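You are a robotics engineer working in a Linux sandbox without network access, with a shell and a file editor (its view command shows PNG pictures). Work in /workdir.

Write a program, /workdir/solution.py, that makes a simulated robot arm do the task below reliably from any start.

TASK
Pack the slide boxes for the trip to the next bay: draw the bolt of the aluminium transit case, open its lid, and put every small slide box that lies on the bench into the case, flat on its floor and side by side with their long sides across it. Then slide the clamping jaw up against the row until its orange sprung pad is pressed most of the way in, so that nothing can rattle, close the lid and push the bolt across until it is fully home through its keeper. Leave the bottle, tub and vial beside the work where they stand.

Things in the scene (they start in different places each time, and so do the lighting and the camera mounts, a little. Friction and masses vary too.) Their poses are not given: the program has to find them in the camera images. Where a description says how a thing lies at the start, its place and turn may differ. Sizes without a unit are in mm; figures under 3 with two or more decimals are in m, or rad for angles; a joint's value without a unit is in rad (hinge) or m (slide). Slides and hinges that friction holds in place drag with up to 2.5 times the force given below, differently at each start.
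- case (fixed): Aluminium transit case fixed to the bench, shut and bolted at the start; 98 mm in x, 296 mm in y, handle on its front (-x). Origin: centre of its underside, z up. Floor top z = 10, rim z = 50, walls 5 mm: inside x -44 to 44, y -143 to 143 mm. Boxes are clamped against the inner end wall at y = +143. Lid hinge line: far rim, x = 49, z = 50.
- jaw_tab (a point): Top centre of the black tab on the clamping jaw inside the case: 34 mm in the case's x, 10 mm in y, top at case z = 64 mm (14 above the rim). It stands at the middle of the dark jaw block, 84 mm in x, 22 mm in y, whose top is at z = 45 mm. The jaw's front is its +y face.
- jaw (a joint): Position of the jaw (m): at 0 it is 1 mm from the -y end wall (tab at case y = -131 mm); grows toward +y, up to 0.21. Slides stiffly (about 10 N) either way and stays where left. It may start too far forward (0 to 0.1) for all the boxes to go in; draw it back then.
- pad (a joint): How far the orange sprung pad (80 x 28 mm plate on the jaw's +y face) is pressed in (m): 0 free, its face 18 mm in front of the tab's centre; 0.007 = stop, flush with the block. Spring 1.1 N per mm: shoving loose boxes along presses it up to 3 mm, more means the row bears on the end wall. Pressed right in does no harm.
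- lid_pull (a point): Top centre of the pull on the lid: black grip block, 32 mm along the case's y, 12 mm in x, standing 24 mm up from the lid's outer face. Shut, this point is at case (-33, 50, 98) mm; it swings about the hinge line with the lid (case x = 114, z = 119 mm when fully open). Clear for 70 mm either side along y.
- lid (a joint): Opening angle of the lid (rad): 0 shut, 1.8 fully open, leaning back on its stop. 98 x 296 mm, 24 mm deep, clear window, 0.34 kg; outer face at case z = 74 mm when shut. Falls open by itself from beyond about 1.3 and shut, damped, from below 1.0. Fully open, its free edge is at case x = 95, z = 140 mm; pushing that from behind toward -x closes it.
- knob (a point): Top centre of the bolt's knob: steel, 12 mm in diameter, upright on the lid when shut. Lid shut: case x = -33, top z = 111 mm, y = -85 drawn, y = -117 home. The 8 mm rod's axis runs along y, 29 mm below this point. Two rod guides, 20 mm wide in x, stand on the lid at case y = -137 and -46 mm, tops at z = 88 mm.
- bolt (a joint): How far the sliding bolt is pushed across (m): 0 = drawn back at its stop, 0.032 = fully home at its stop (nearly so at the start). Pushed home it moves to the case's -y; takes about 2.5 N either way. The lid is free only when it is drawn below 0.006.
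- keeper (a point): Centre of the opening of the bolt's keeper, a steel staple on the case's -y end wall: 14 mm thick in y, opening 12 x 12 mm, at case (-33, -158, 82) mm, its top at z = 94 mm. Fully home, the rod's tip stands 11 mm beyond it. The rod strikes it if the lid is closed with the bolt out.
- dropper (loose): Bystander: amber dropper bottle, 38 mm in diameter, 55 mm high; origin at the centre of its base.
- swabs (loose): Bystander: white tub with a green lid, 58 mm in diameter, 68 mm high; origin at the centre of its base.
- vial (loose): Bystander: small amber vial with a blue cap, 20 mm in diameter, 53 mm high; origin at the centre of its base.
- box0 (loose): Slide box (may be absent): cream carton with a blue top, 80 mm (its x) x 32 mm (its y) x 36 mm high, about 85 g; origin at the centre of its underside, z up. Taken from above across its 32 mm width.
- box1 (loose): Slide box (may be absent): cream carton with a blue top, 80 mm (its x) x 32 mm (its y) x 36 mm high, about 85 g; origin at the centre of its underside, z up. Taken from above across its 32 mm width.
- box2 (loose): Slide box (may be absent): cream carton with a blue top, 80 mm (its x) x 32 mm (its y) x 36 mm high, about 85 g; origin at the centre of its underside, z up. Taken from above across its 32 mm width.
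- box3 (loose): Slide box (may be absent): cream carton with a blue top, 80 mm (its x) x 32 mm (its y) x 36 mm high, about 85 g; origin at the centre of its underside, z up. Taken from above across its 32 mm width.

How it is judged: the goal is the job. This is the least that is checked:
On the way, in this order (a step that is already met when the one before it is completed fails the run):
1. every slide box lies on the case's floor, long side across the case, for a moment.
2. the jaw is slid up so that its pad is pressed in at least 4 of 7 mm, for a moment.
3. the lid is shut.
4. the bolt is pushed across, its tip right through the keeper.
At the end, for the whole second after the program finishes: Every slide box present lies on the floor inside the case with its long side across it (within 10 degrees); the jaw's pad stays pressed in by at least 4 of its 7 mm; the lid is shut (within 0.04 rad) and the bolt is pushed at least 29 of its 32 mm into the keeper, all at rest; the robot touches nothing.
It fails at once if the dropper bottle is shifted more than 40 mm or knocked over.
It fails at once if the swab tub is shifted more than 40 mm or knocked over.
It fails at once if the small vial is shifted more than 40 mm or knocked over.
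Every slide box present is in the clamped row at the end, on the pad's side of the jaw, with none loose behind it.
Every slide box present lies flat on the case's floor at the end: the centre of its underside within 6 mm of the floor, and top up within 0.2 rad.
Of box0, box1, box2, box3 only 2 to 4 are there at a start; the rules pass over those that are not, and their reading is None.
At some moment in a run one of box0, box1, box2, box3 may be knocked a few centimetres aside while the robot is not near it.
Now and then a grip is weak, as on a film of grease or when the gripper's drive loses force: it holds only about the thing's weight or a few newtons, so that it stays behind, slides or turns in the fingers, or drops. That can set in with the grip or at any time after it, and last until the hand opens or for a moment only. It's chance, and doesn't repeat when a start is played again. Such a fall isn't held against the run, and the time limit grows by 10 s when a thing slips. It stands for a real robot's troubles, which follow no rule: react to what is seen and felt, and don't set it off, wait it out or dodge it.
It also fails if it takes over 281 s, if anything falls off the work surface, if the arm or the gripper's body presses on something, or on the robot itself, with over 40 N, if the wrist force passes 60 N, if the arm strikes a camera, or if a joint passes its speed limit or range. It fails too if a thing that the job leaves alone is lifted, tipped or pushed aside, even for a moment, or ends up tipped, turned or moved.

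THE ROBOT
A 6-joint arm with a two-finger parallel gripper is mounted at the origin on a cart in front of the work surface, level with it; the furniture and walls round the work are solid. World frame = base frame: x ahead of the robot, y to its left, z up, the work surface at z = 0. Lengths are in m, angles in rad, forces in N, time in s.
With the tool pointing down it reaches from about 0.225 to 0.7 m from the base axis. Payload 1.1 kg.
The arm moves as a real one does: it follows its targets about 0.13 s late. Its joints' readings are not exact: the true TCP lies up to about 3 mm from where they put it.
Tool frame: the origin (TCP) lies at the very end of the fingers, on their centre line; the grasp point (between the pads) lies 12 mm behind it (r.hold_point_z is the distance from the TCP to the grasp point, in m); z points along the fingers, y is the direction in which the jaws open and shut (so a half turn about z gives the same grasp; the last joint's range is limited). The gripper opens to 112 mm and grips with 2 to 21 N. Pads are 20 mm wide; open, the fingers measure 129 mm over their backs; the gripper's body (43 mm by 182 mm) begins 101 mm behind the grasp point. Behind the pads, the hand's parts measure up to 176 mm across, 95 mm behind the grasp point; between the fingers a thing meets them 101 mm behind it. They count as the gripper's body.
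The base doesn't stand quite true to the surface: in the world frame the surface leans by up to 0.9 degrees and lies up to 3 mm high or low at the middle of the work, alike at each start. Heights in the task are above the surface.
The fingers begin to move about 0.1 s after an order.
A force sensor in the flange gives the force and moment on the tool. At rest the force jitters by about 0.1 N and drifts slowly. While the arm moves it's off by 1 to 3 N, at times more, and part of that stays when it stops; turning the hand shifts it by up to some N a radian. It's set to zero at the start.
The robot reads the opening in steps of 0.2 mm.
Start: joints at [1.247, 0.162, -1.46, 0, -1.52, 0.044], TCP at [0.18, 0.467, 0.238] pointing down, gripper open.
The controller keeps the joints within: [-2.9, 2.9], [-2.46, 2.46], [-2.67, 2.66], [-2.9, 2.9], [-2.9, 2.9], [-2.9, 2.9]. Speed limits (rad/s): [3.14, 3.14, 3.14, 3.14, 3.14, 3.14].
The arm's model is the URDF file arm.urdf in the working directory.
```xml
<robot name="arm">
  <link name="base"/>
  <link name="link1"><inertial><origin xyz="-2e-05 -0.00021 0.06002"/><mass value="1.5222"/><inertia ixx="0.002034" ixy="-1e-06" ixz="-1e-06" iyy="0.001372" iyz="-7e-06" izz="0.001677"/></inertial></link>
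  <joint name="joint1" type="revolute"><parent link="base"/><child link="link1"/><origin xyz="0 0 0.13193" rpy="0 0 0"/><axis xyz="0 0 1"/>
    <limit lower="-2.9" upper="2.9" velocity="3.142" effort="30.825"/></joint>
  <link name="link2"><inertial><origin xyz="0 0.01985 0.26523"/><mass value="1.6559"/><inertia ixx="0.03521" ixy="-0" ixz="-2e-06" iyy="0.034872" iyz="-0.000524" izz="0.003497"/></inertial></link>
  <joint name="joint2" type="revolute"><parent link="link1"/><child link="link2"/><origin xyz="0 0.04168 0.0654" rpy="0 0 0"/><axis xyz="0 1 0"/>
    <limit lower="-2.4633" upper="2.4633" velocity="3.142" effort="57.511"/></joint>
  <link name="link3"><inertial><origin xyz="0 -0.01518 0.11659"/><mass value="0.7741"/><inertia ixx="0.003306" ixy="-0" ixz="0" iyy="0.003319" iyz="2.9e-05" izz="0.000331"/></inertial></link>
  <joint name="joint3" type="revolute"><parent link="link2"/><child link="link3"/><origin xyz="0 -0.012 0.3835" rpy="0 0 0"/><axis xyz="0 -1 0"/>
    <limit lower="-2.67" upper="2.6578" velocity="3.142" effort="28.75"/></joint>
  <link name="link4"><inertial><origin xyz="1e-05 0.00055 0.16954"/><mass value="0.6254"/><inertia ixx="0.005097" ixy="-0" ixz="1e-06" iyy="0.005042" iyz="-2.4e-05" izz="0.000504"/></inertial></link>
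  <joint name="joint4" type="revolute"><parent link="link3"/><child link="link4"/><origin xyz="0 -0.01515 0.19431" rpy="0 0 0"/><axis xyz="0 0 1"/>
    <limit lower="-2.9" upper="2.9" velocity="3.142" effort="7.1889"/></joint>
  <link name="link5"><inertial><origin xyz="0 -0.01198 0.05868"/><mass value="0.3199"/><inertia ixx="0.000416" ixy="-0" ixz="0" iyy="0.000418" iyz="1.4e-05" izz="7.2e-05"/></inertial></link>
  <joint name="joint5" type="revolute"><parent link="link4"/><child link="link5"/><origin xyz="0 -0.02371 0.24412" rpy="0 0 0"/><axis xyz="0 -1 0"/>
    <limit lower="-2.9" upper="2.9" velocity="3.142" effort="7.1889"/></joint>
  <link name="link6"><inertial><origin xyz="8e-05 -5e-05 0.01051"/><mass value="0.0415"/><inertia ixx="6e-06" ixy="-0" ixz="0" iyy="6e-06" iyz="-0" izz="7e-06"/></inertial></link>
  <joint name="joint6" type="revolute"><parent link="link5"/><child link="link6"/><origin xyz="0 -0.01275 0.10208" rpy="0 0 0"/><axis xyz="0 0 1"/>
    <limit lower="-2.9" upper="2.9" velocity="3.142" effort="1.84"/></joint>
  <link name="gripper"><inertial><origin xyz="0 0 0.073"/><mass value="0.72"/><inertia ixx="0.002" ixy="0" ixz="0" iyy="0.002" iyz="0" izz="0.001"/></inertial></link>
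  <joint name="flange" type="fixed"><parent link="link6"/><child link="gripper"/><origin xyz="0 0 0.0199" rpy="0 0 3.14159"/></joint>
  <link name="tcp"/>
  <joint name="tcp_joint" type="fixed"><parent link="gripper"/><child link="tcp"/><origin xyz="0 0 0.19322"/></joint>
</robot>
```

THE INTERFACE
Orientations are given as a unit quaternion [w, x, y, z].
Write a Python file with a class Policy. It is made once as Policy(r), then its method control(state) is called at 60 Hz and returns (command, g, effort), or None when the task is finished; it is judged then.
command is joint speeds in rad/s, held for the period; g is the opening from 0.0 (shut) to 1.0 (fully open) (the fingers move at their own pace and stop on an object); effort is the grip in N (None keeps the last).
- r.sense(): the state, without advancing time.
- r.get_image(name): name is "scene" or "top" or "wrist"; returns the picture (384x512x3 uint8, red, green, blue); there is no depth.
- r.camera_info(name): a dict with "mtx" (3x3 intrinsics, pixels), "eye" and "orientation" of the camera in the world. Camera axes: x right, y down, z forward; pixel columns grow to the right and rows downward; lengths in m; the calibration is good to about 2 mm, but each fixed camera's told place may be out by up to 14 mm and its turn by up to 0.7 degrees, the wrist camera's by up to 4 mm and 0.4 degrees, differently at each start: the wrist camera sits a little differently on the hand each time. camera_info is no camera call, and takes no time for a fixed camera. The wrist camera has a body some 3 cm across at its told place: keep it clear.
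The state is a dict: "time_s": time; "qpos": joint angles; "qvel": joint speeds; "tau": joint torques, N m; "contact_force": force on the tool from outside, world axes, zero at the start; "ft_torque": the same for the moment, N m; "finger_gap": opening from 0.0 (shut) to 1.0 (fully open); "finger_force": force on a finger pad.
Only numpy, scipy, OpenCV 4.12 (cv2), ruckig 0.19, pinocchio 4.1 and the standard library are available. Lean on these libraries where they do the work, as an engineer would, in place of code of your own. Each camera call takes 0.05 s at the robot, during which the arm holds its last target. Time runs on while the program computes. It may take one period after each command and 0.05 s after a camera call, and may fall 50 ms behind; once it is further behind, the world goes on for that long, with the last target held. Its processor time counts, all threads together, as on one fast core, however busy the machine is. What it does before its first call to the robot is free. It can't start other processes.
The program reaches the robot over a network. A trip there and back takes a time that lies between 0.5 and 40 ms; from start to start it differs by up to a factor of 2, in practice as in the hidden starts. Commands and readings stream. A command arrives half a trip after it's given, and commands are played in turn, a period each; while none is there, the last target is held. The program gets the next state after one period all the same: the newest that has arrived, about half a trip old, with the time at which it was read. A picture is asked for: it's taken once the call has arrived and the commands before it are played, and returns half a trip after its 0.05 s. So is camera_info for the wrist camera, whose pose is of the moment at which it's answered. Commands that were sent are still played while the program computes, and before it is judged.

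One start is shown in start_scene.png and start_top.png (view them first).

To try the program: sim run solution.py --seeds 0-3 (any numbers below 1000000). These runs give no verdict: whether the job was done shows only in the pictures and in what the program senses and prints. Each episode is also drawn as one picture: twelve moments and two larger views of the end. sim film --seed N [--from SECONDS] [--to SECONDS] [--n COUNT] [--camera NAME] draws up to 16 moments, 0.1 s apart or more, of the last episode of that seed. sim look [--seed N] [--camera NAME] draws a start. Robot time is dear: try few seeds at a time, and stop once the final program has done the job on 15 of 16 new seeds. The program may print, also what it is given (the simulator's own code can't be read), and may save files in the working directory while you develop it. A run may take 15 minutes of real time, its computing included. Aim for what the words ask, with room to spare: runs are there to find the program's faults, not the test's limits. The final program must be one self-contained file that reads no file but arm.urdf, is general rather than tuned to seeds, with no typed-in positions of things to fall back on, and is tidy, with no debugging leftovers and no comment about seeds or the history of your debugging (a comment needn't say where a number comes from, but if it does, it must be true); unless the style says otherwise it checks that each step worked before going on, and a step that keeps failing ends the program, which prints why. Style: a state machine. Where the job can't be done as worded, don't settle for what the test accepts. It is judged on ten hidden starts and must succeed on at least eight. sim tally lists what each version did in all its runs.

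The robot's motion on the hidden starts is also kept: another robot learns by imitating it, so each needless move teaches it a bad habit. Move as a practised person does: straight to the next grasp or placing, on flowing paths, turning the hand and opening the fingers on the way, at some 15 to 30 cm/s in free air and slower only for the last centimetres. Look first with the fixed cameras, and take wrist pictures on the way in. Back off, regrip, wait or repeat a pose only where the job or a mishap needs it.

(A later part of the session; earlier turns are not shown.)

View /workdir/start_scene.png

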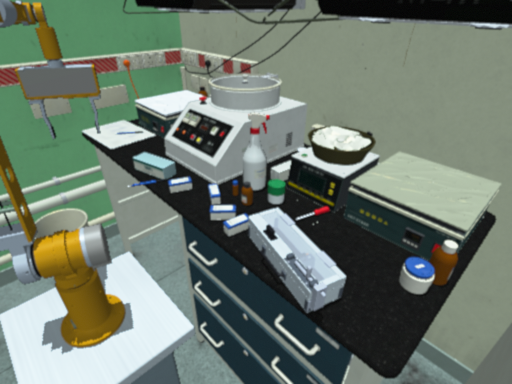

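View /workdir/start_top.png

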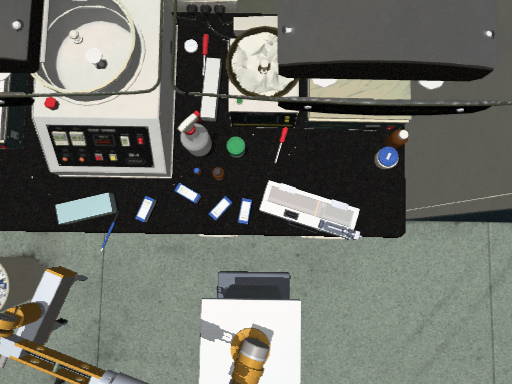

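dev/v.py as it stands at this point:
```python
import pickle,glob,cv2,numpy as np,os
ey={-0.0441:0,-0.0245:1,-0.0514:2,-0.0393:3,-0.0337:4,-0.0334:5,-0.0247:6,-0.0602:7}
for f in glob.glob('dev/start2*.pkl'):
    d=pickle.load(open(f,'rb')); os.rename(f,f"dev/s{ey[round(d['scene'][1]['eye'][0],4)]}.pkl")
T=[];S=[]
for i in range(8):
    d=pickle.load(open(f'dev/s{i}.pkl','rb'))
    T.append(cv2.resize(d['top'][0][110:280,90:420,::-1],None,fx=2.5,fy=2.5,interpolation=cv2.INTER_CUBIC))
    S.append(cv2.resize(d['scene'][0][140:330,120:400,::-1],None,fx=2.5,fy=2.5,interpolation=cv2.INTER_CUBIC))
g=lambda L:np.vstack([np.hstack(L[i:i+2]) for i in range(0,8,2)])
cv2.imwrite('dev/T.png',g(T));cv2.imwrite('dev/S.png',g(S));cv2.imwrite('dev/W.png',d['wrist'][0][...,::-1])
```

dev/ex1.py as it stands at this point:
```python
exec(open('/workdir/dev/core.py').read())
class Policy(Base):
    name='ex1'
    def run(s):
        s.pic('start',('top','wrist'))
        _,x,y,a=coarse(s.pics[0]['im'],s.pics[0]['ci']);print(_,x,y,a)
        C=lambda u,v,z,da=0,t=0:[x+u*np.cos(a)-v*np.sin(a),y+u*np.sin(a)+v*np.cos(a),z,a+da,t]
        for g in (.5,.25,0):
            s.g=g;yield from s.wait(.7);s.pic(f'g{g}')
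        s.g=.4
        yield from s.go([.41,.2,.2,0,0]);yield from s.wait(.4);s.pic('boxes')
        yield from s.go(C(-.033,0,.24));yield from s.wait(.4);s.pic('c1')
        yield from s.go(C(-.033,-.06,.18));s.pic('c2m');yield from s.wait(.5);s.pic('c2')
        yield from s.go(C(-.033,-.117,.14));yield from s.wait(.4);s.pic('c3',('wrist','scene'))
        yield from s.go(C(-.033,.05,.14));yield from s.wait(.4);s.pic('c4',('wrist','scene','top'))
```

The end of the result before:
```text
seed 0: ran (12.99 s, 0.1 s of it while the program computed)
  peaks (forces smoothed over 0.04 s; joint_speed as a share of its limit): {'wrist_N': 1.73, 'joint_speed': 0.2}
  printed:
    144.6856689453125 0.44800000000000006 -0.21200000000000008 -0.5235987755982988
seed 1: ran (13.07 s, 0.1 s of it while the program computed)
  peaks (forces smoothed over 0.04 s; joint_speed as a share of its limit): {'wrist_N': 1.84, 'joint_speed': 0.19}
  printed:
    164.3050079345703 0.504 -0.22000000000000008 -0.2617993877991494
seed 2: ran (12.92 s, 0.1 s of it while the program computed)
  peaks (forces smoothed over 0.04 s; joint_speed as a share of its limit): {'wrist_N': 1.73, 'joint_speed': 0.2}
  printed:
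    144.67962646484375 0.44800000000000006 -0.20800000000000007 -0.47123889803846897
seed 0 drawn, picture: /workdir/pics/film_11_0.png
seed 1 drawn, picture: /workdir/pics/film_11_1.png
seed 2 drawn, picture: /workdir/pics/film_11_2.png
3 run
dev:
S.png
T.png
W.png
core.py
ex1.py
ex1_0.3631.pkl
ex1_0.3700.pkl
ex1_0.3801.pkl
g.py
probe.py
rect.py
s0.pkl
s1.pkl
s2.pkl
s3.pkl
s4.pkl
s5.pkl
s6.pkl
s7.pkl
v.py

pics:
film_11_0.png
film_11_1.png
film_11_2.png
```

```bash
cd /workdir; cat > dev/v.py <<'E'
import pickle,glob,cv2,numpy as np,os
np.set_printoptions(precision=4,suppress=True,linewidth=200)
exec(open('dev/core.py').read())
L=[]
for f in sorted(glob.glob('dev/ex1_*.pkl')):
    log,pics=pickle.load(open(f,'rb'))
    w=[p for p in pics if p['cam']=='wrist']
    L.append([p['im'][...,::-1] for p in w])
    for p in pics: print(p['tag'],p['cam'],round(p['t0'],3),round(p['st']['time_s'],3),round(p['t2'],3),[round(log[min(p['n']+k,len(log)-1)][0]['time_s'],3) for k in (-2,-1,0,1,2,3)],p['st']['finger_gap'])
cv2.imwrite('dev/W.png',np.vstack([np.hstack([l[i] for i in(4,5,7,8)]) for l in L]+[np.hstack([L[0][i] for i in(1,2,3,9)])]))
class R:
    def sense(s):return log[0][0]
Base.run=lambda s:0
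b=Base(R())
for st,q,p,g in log[::12]:
    print(round(st['time_s'],2),(b.fk(st['qpos'])[:3,3]-p[:3])*1000,(st['qpos']-q)*1000,st['contact_force'].round(1),g,round(st['finger_gap'],3))
E
python3 dev/v.py
```

View /workdir/dev/W.png

View /workdir/pics/film_11_0.png

```text
start top 0.0 0.058 0.058 [11.4, 11.417, 0.0, 0.242, 0.258, 0.275] 0.9996594982078852
start wrist 0.058 0.117 0.125 [11.4, 11.417, 0.0, 0.242, 0.258, 0.275] 0.9996594982078852
g0.5 wrist 0.925 0.983 0.992 [0.892, 0.908, 0.925, 1.008, 1.025, 1.042] 0.5009139784946236
g0.25 wrist 1.692 1.75 1.758 [1.658, 1.675, 1.692, 1.775, 1.792, 1.808] 0.24937275985663082
g0 wrist 2.458 2.525 2.533 [2.425, 2.442, 2.458, 2.55, 2.567, 2.583] 0.004336917562724014
boxes wrist 5.05 5.108 5.117 [5.017, 5.033, 5.05, 5.133, 5.15, 5.167] 0.3989964157706093
c1 wrist 7.883 7.942 7.95 [7.85, 7.867, 7.883, 7.967, 7.983, 8.0] 0.3989964157706093
c2m wrist 8.45 8.517 8.525 [8.417, 8.433, 8.45, 8.542, 8.558, 8.575] 0.3989964157706093
c2 wrist 9.025 9.092 9.092 [8.992, 9.008, 9.025, 9.108, 9.125, 9.142] 0.3989964157706093
c3 wrist 9.908 9.967 9.975 [9.875, 9.892, 9.908, 10.05, 10.067, 10.083] 0.3989964157706093
c3 scene 9.975 10.033 10.033 [9.875, 9.892, 9.908, 10.05, 10.067, 10.083] 0.3989964157706093
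c4 wrist 11.433 11.5 11.508 [11.4, 11.417, 11.417, 11.417, 11.417, 11.417] 0.3989964157706093
c4 scene 11.508 11.567 11.567 [11.4, 11.417, 11.417, 11.417, 11.417, 11.417] 0.3989964157706093
c4 top 11.567 11.617 11.617 [11.4, 11.417, 11.417, 11.417, 11.417, 11.417] 0.3989964157706093
start top 0.0 0.058 0.058 [11.55, 11.567, 0.0, 0.242, 0.258, 0.275] 0.9996594982078852
start wrist 0.058 0.117 0.125 [11.55, 11.567, 0.0, 0.242, 0.258, 0.275] 0.9996594982078852
g0.5 wrist 0.925 0.983 0.992 [0.892, 0.908, 0.925, 1.008, 1.025, 1.042] 0.5009139784946236
g0.25 wrist 1.692 1.75 1.758 [1.658, 1.675, 1.692, 1.775, 1.792, 1.808] 0.24937275985663082
g0 wrist 2.458 2.517 2.525 [2.425, 2.442, 2.458, 2.542, 2.558, 2.575] 0.004336917562724014
boxes wrist 5.042 5.1 5.108 [5.008, 5.025, 5.042, 5.125, 5.142, 5.158] 0.3989964157706093
c1 wrist 8.008 8.075 8.083 [7.975, 7.992, 8.008, 8.1, 8.117, 8.133] 0.3989964157706093
c2m wrist 8.583 8.65 8.658 [8.55, 8.567, 8.583, 8.675, 8.692, 8.708] 0.3989964157706093
c2 wrist 9.158 9.225 9.233 [9.125, 9.142, 9.158, 9.25, 9.267, 9.283] 0.3989964157706093
c3 wrist 10.05 10.117 10.125 [10.017, 10.033, 10.05, 10.2, 10.217, 10.233] 0.3989964157706093
c3 scene 10.125 10.183 10.183 [10.017, 10.033, 10.05, 10.2, 10.217, 10.233] 0.3989964157706093
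c4 wrist 11.583 11.65 11.658 [11.55, 11.567, 11.567, 11.567, 11.567, 11.567] 0.3989964157706093
c4 scene 11.658 11.717 11.717 [11.55, 11.567, 11.567, 11.567, 11.567, 11.567] 0.3989964157706093
c4 top 11.717 11.775 11.775 [11.55, 11.567, 11.567, 11.567, 11.567, 11.567] 0.3989964157706093
start top 0.0 0.058 0.058 [11.458, 11.475, 0.0, 0.25, 0.267, 0.283] 0.9996594982078852
start wrist 0.058 0.117 0.133 [11.458, 11.475, 0.0, 0.25, 0.267, 0.283] 0.9996594982078852
g0.5 wrist 0.933 1.0 1.008 [0.9, 0.917, 0.933, 1.025, 1.042, 1.058] 0.5009139784946236
g0.25 wrist 1.708 1.767 1.775 [1.675, 1.692, 1.708, 1.792, 1.808, 1.825] 0.24937275985663082
g0 wrist 2.475 2.542 2.55 [2.442, 2.458, 2.475, 2.567, 2.583, 2.6] 0.004336917562724014
boxes wrist 5.067 5.133 5.142 [5.033, 5.05, 5.067, 5.158, 5.175, 5.192] 0.3989964157706093
c1 wrist 7.925 7.983 7.992 [7.892, 7.908, 7.925, 8.008, 8.025, 8.042] 0.3989964157706093
c2m wrist 8.492 8.558 8.567 [8.458, 8.475, 8.492, 8.583, 8.6, 8.617] 0.3989964157706093
c2 wrist 9.067 9.133 9.142 [9.033, 9.05, 9.067, 9.158, 9.175, 9.192] 0.3989964157706093
c3 wrist 9.958 10.017 10.033 [9.925, 9.942, 9.958, 10.108, 10.125, 10.142] 0.3989964157706093
c3 scene 10.033 10.092 10.092 [9.925, 9.942, 9.958, 10.108, 10.125, 10.142] 0.3989964157706093
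c4 wrist 11.492 11.558 11.567 [11.458, 11.475, 11.475, 11.475, 11.475, 11.475] 0.3989964157706093
c4 scene 11.567 11.625 11.625 [11.458, 11.475, 11.475, 11.475, 11.475, 11.475] 0.3989964157706093
c4 top 11.625 11.692 11.692 [11.458, 11.475, 11.475, 11.475, 11.475, 11.475] 0.3989964157706093
0.0 [0. 0. 0.] [-1.8469  2.7332  3.3513  2.9237 -3.8021 -1.9857] [0. 0. 0.] 0.5 1.0
0.43 [0.7908 1.086  1.3285] [-0.4711  0.3774  3.415  -0.533   0.3949 -0.6027] [-0.2 -0.2 -0.1] 0.5 0.935
0.63 [0.6034 1.739  1.5348] [ 1.2898 -0.0175  3.2975 -2.1056  2.2139 -0.0382] [-0.1 -0.2 -0.4] 0.5 0.703
0.83 [0.125  1.3967 0.7237] [ 2.2821 -0.0345  1.3899 -2.5858  2.6676  0.1055] [-0.1 -0.1  0.1] 0.5 0.512
1.11 [-0.0556  1.1587  0.2543] [ 2.6309 -0.0427  0.2898 -2.8346  2.9214  0.1514] [ 0.2  0.  -0.1] 0.25 0.501
1.31 [-0.0639  1.127   0.1756] [ 2.6508 -0.0284  0.1233 -2.8733  2.9924  0.1545] [0.1 0.1 0.2] 0.25 0.321
1.51 [-0.0634  1.1054  0.1485] [ 2.6499 -0.0356  0.0515 -2.8949  3.0055  0.1358] [ 0.3  0.1 -0.1] 0.25 0.252
1.71 [-0.0745  1.125   0.1559] [ 2.6759 -0.0353  0.0696 -2.8832  3.0321  0.1382] [0.2 0.1 0.1] 0 0.249
1.98 [-0.068   1.115   0.1538] [ 2.6642 -0.0356  0.0636 -2.8942  3.0158  0.164 ] [ 0.2 -0.2  0. ] 0 0.184
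2.17 [-0.0338  1.0997  0.1495] [ 2.6585 -0.0279  0.0532 -3.0035  3.0137  0.1319] [ 0.1  0.  -0.1] 0 0.009
2.38 [-0.0306  1.1048  0.146 ] [ 2.6526 -0.0181  0.0567 -2.9987  3.0276  0.1399] [ 0.1 -0.  -0.1] 0 0.004
2.65 [-2.0549  3.4251  0.4451] [ 8.0166  3.6231  4.8771 -3.022   1.921  -4.6268] [ 0.5  0.2 -0.1] 0.4 0.004
2.85 [-11.9932  12.7953   1.4726] [ 33.4929  15.6145  20.672   -2.7915  -1.3382 -23.7956] [-0.9  0.2  0.2] 0.4 0.182
3.05 [-15.61   19.82    2.631] [ 47.7413  23.3449  31.3964  -3.0023  -1.5319 -36.3403] [0.2 0.  0.4] 0.4 0.386
3.25 [-19.0118  23.6826   3.4789] [ 61.2349  24.9002  34.3022  -3.03    -5.3397 -43.2804] [ 1.  -0.1  0.4] 0.4 0.399
3.45 [-21.9649  25.7457   4.0394] [ 73.2486  20.5657  30.3895  -3.0292  -9.367  -45.3947] [ 1.2 -0.4  0.7] 0.4 0.399
3.65 [-22.862   26.9999   4.2798] [ 80.0789  11.8702  21.6703  -3.0424  -9.0627 -44.0653] [ 1.9 -0.8 -0.4] 0.4 0.399
3.85 [-21.0901  25.1272   4.2008] [ 76.2642   1.5316  10.9405  -3.0523  -8.5956 -40.4043] [ 3.8 -1.8  0.2] 0.4 0.399
4.05 [-18.8641  21.9946   4.4119] [ 67.989   -8.7907   0.9306  -3.4109  -7.6141 -33.0003] [ 4.  -2.6 -0.1] 0.4 0.399
4.25 [-15.5794  16.9589   4.4581] [ 53.544  -16.2003  -6.65    -3.4783  -5.9185 -24.1399] [ 4.6 -4.   0.6] 0.4 0.399
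4.45 [-11.7153   9.3849   1.5571] [ 33.6242 -15.3705 -12.6703  -3.477   -3.6917 -14.6087] [ 5.  -3.9 -0.5] 0.4 0.399
4.65 [-3.5372  2.6439  0.6283] [11.2487 -6.9081 -6.0842 -3.479   0.8069 -4.531 ] [ 4.9 -4.6 -0.3] 0.4 0.399
4.85 [0.9991 0.5857 0.1493] [ 2.3997 -1.1612 -1.172  -3.4146  4.866   0.8028] [ 4.5 -4.9 -0.2] 0.4 0.399
5.05 [0.8986 0.6172 0.1133] [ 2.4137 -0.1854 -0.2068 -3.1898  3.4657  0.8611] [ 4.3 -4.7  0. ] 0.4 0.399
5.33 [ 0.2962  7.6788 -0.7014] [16.5794  8.6669  7.2102 -2.9287  2.3915  4.9367] [ 4.6 -4.6 -0.3] 0.4 0.399
5.53 [ 1.9369 19.6918 -1.029 ] [39.0662 19.0766 17.081  -2.4776  9.7447  8.5879] [ 4.8 -4.7  0.4] 0.4 0.399
5.72 [ 1.1106 25.4683 -2.052 ] [54.3228 21.8616 17.0725 -2.4813  9.9478 17.5871] [ 5.5 -5.   0.6] 0.4 0.399
5.92 [ 1.2286 30.6606 -2.5111] [69.0852 20.3026 13.932  -2.4561 11.7961 24.9132] [ 5.5 -4.8  0.8] 0.4 0.399
6.12 [ 1.3438 34.2456 -2.8151] [81.0294 13.877   6.6508 -2.4847 12.8586 30.4988] [ 4.9 -5.   0. ] 0.4 0.399
6.33 [ 1.4238 35.7662 -3.0128] [87.2247  3.7775 -3.5394 -2.5026 13.0846 33.6062] [ 4.4 -6.1  1. ] 0.4 0.399
6.53 [-0.7089 34.0366 -5.0774] [ 83.523   -8.498  -19.9518  -2.4631  12.6079  33.4719] [ 4.4 -6.9 -0.6] 0.4 0.399
6.72 [-1.196  31.2755 -3.6864] [ 74.7648 -20.6091 -28.6341  -2.7011  11.4532  29.8018] [ 5.4 -6.8  0.4] 0.4 0.399
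6.92 [-1.322  27.1511 -3.1637] [ 62.0335 -25.9202 -33.1974  -2.6924  11.1162  22.4296] [ 4.2 -6.6  0.5] 0.4 0.399
7.12 [-1.3456 20.8768 -2.5197] [ 45.5332 -25.6118 -32.092   -2.7197  10.6917  14.385 ] [ 4.4 -7.1  0.7] 0.4 0.399
7.33 [-1.2072 12.7329 -1.5902] [ 27.047  -19.1704 -23.8257  -2.7277   8.5213   7.677 ] [ 5.1 -7.5 -0. ] 0.4 0.399
7.53 [ 0.1239  3.3434 -0.3853] [ 8.6906 -6.2929 -7.744  -2.7513  4.9606  1.8493] [ 4.9 -7.5 -0.1] 0.4 0.399
7.72 [0.8884 0.1132 0.0076] [ 2.7657 -0.6577 -0.9047 -2.667   3.3251 -0.2236] [ 4.6 -7.5 -0.2] 0.4 0.399
7.92 [1.1916 0.2129 0.2868] [ 3.2202 -0.0897  0.3317 -2.678   2.653   0.192 ] [ 4.8 -7.3 -0.1] 0.4 0.399
8.19 [13.0232 17.6769 20.6413] [ 48.0729  -1.6288  45.3095  -2.5507 -39.0351  37.7695] [ 5.2 -6.   1.4] 0.4 0.399
8.39 [13.618  18.7922 22.8104] [ 51.7462  -8.5836  43.284   -2.9678 -45.9261  45.4356] [ 4.7 -7.9  0.8] 0.4 0.399
8.67 [ 1.3437 -0.6658  1.689 ] [ 2.629  -0.2312  3.3634 -3.6474  0.2132  6.2181] [ 4.5 -8.3 -0.1] 0.4 0.399
8.87 [ 1.2179 -0.8486  0.7033] [ 1.8758 -0.201   1.1392 -3.238   3.0297  1.7032] [ 4.7 -7.7  0.2] 0.4 0.399
9.07 [ 1.1466 -0.4478  0.5798] [ 2.4326 -0.3415  0.7192 -3.0546  2.692   1.3522] [ 4.7 -8.1  0.2] 0.4 0.399
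9.34 [14.7136 21.8387 16.4825] [ 57.9544 -14.5107  22.714   -1.6723 -32.0528  43.7409] [ 5.8 -6.7  0.7] 0.4 0.399
9.54 [10.4335 15.3258 11.3326] [ 40.9558 -13.3445  11.9608  -1.8185 -22.9096  32.7459] [ 5.2 -7.7 -0.9] 0.4 0.399
9.74 [1.0154 0.3285 0.5392] [ 3.4883 -0.5186  0.4934 -2.5115  0.8546  4.2895] [ 4.4 -8.1  0.1] 0.4 0.399
9.94 [ 1.184  -0.4211  0.3715] [ 2.3625 -0.2442  0.4028 -2.4306  2.9604  0.8436] [ 4.9 -7.8  0.2] 0.4 0.399
10.28 [ -6.4239 -13.0978  -0.3482] [-28.9952   6.1966   5.7768  -2.9497   2.555  -29.7539] [ 4.1 -9.2  0.4] 0.4 0.399
10.47 [-14.3095 -26.6449  -1.4813] [-63.4237   9.1363   6.2772  -2.9263   2.4783 -63.7418] [ 4.6 -8.7  0.3] 0.4 0.399
10.68 [-16.5417 -31.0323  -1.3833] [-74.2648   1.4058  -1.9857  -2.845    3.1843 -75.7046] [ 4.5 -8.8  0.8] 0.4 0.399
10.88 [-14.7236 -24.2602  -1.728 ] [-58.1541  -8.8302 -14.0924  -2.7992   4.4146 -61.7059] [ 4.2 -8.7 -0.2] 0.4 0.399
11.07 [-5.6342 -6.6527 -1.7365] [-15.4672  -6.2252 -11.261   -2.5013   4.4706 -26.5892] [ 4.5 -7.5 -0.7] 0.4 0.399
11.28 [ 0.1772  0.8879 -0.6632] [ 3.6882 -1.1122 -3.0464 -2.74    3.4375 -2.9514] [ 3.8 -8.2 -0.2] 0.4 0.399
11.47 [ 0.5729 -0.524  -0.122 ] [ 1.0293 -0.2759 -0.8298 -2.7348  3.149  -0.4095] [ 4.4 -8.  -0.8] 0.4 0.399
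```

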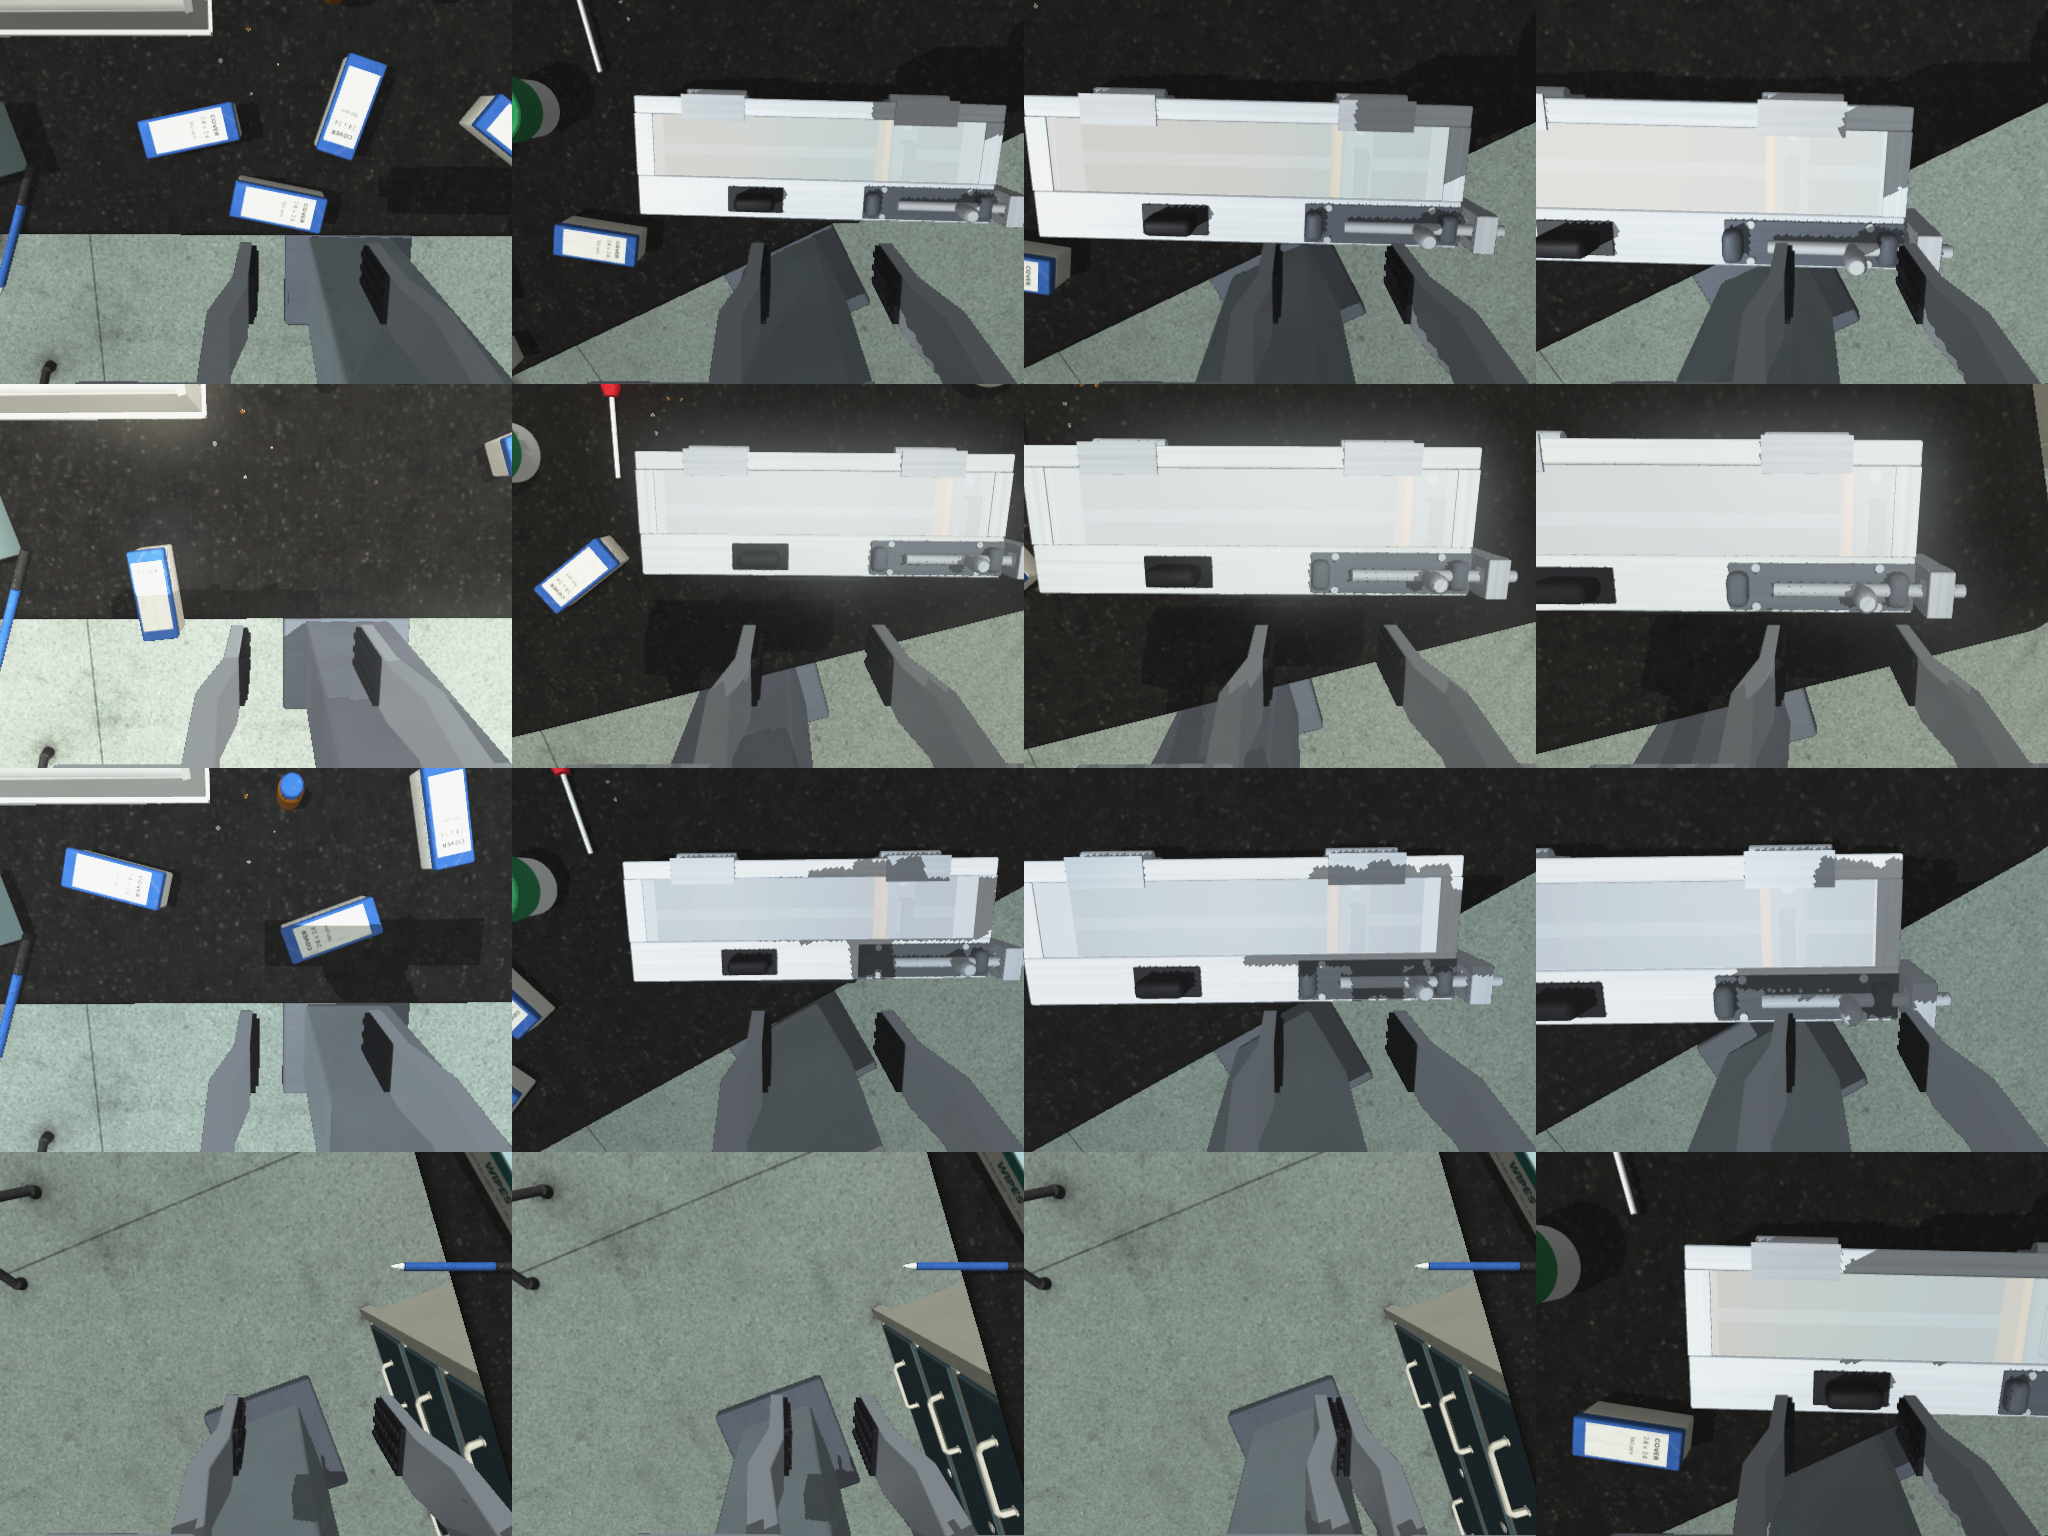

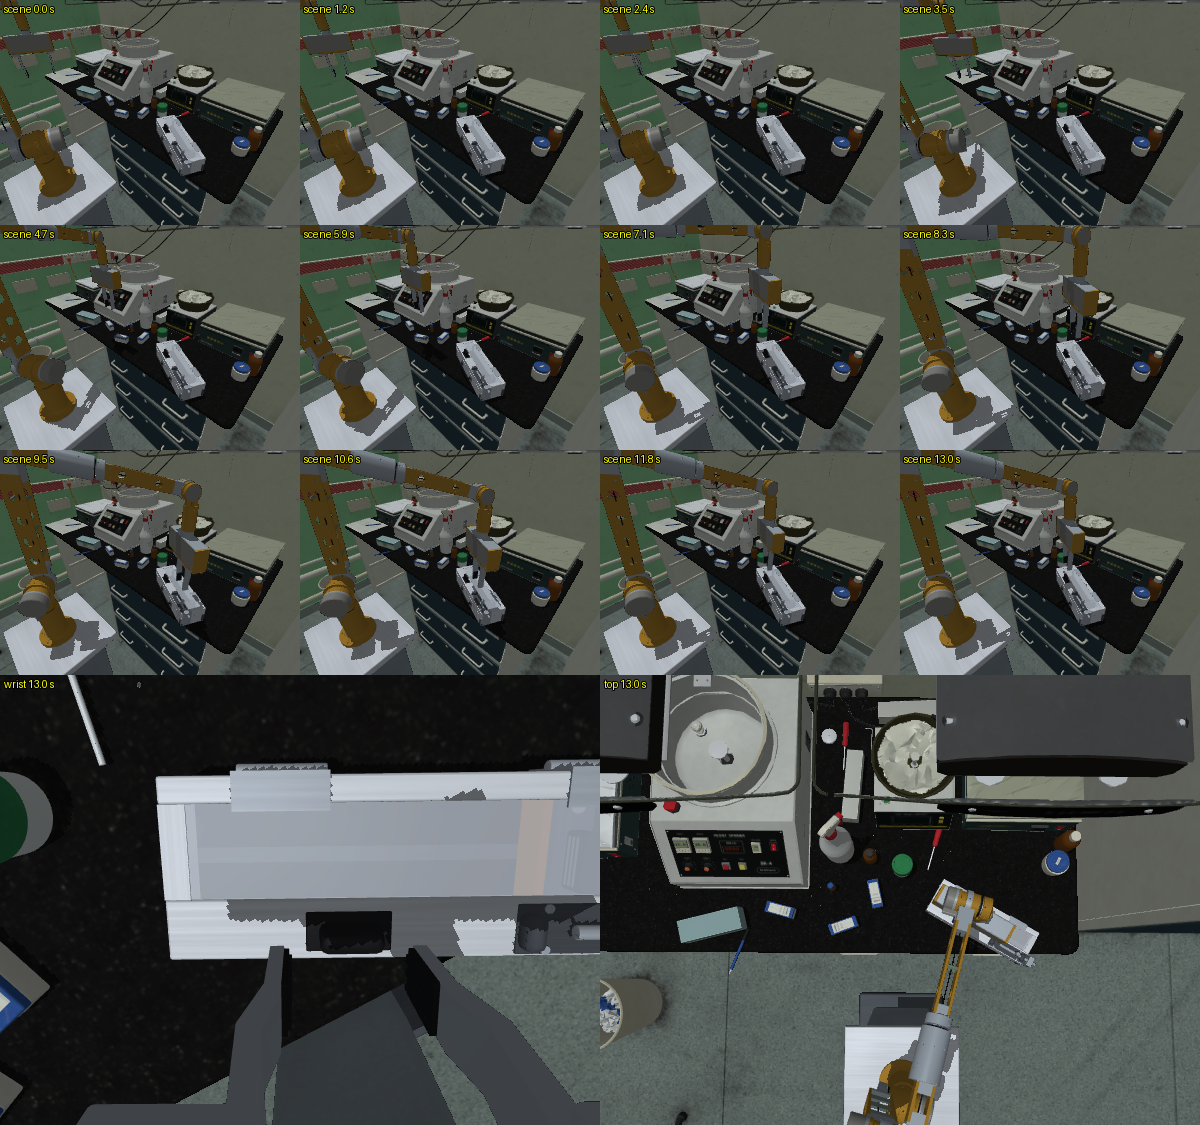

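```bash
cd /workdir; cat > dev/v.py <<'E'
import pickle,glob,cv2,numpy as np,os
log,pics=pickle.load(open('dev/ex1_0.3631.pkl','rb'))
w=[p for p in pics if p['cam']=='wrist']
def z(im,x0,x1,y0=230,y1=384,k=6):
    o=cv2.resize((255*(im[y0:y1,x0:x1,::-1]/255.)**.6).astype(np.uint8),None,fx=k,fy=k,interpolation=cv2.INTER_NEAREST)
    for x in range((x0//10+1)*10,x1,10): cv2.line(o,((x-x0)*k+k//2,0),((x-x0)*k+k//2,12),(0,0,255));cv2.putText(o,str(x),((x-x0)*k-10,25),0,.4,(0,0,255))
    for y in range(y0+10,y1,10): cv2.line(o,(0,(y-y0)*k+k//2),(12,(y-y0)*k+k//2),(0,0,255));cv2.putText(o,str(y),(14,(y-y0)*k+8),0,.4,(0,0,255))
    return o
cv2.imwrite('dev/W.png',np.vstack([np.hstack([z(w[0]['im'],60,200),z(w[0]['im'],412,512),z(w[3]['im'],270,360)]),np.hstack([z(w[1]['im'],170,260),z(w[1]['im'],360,470),z(w[2]['im'],230,360)])]))
E
python3 dev/v.py
```

View /workdir/dev/W.png

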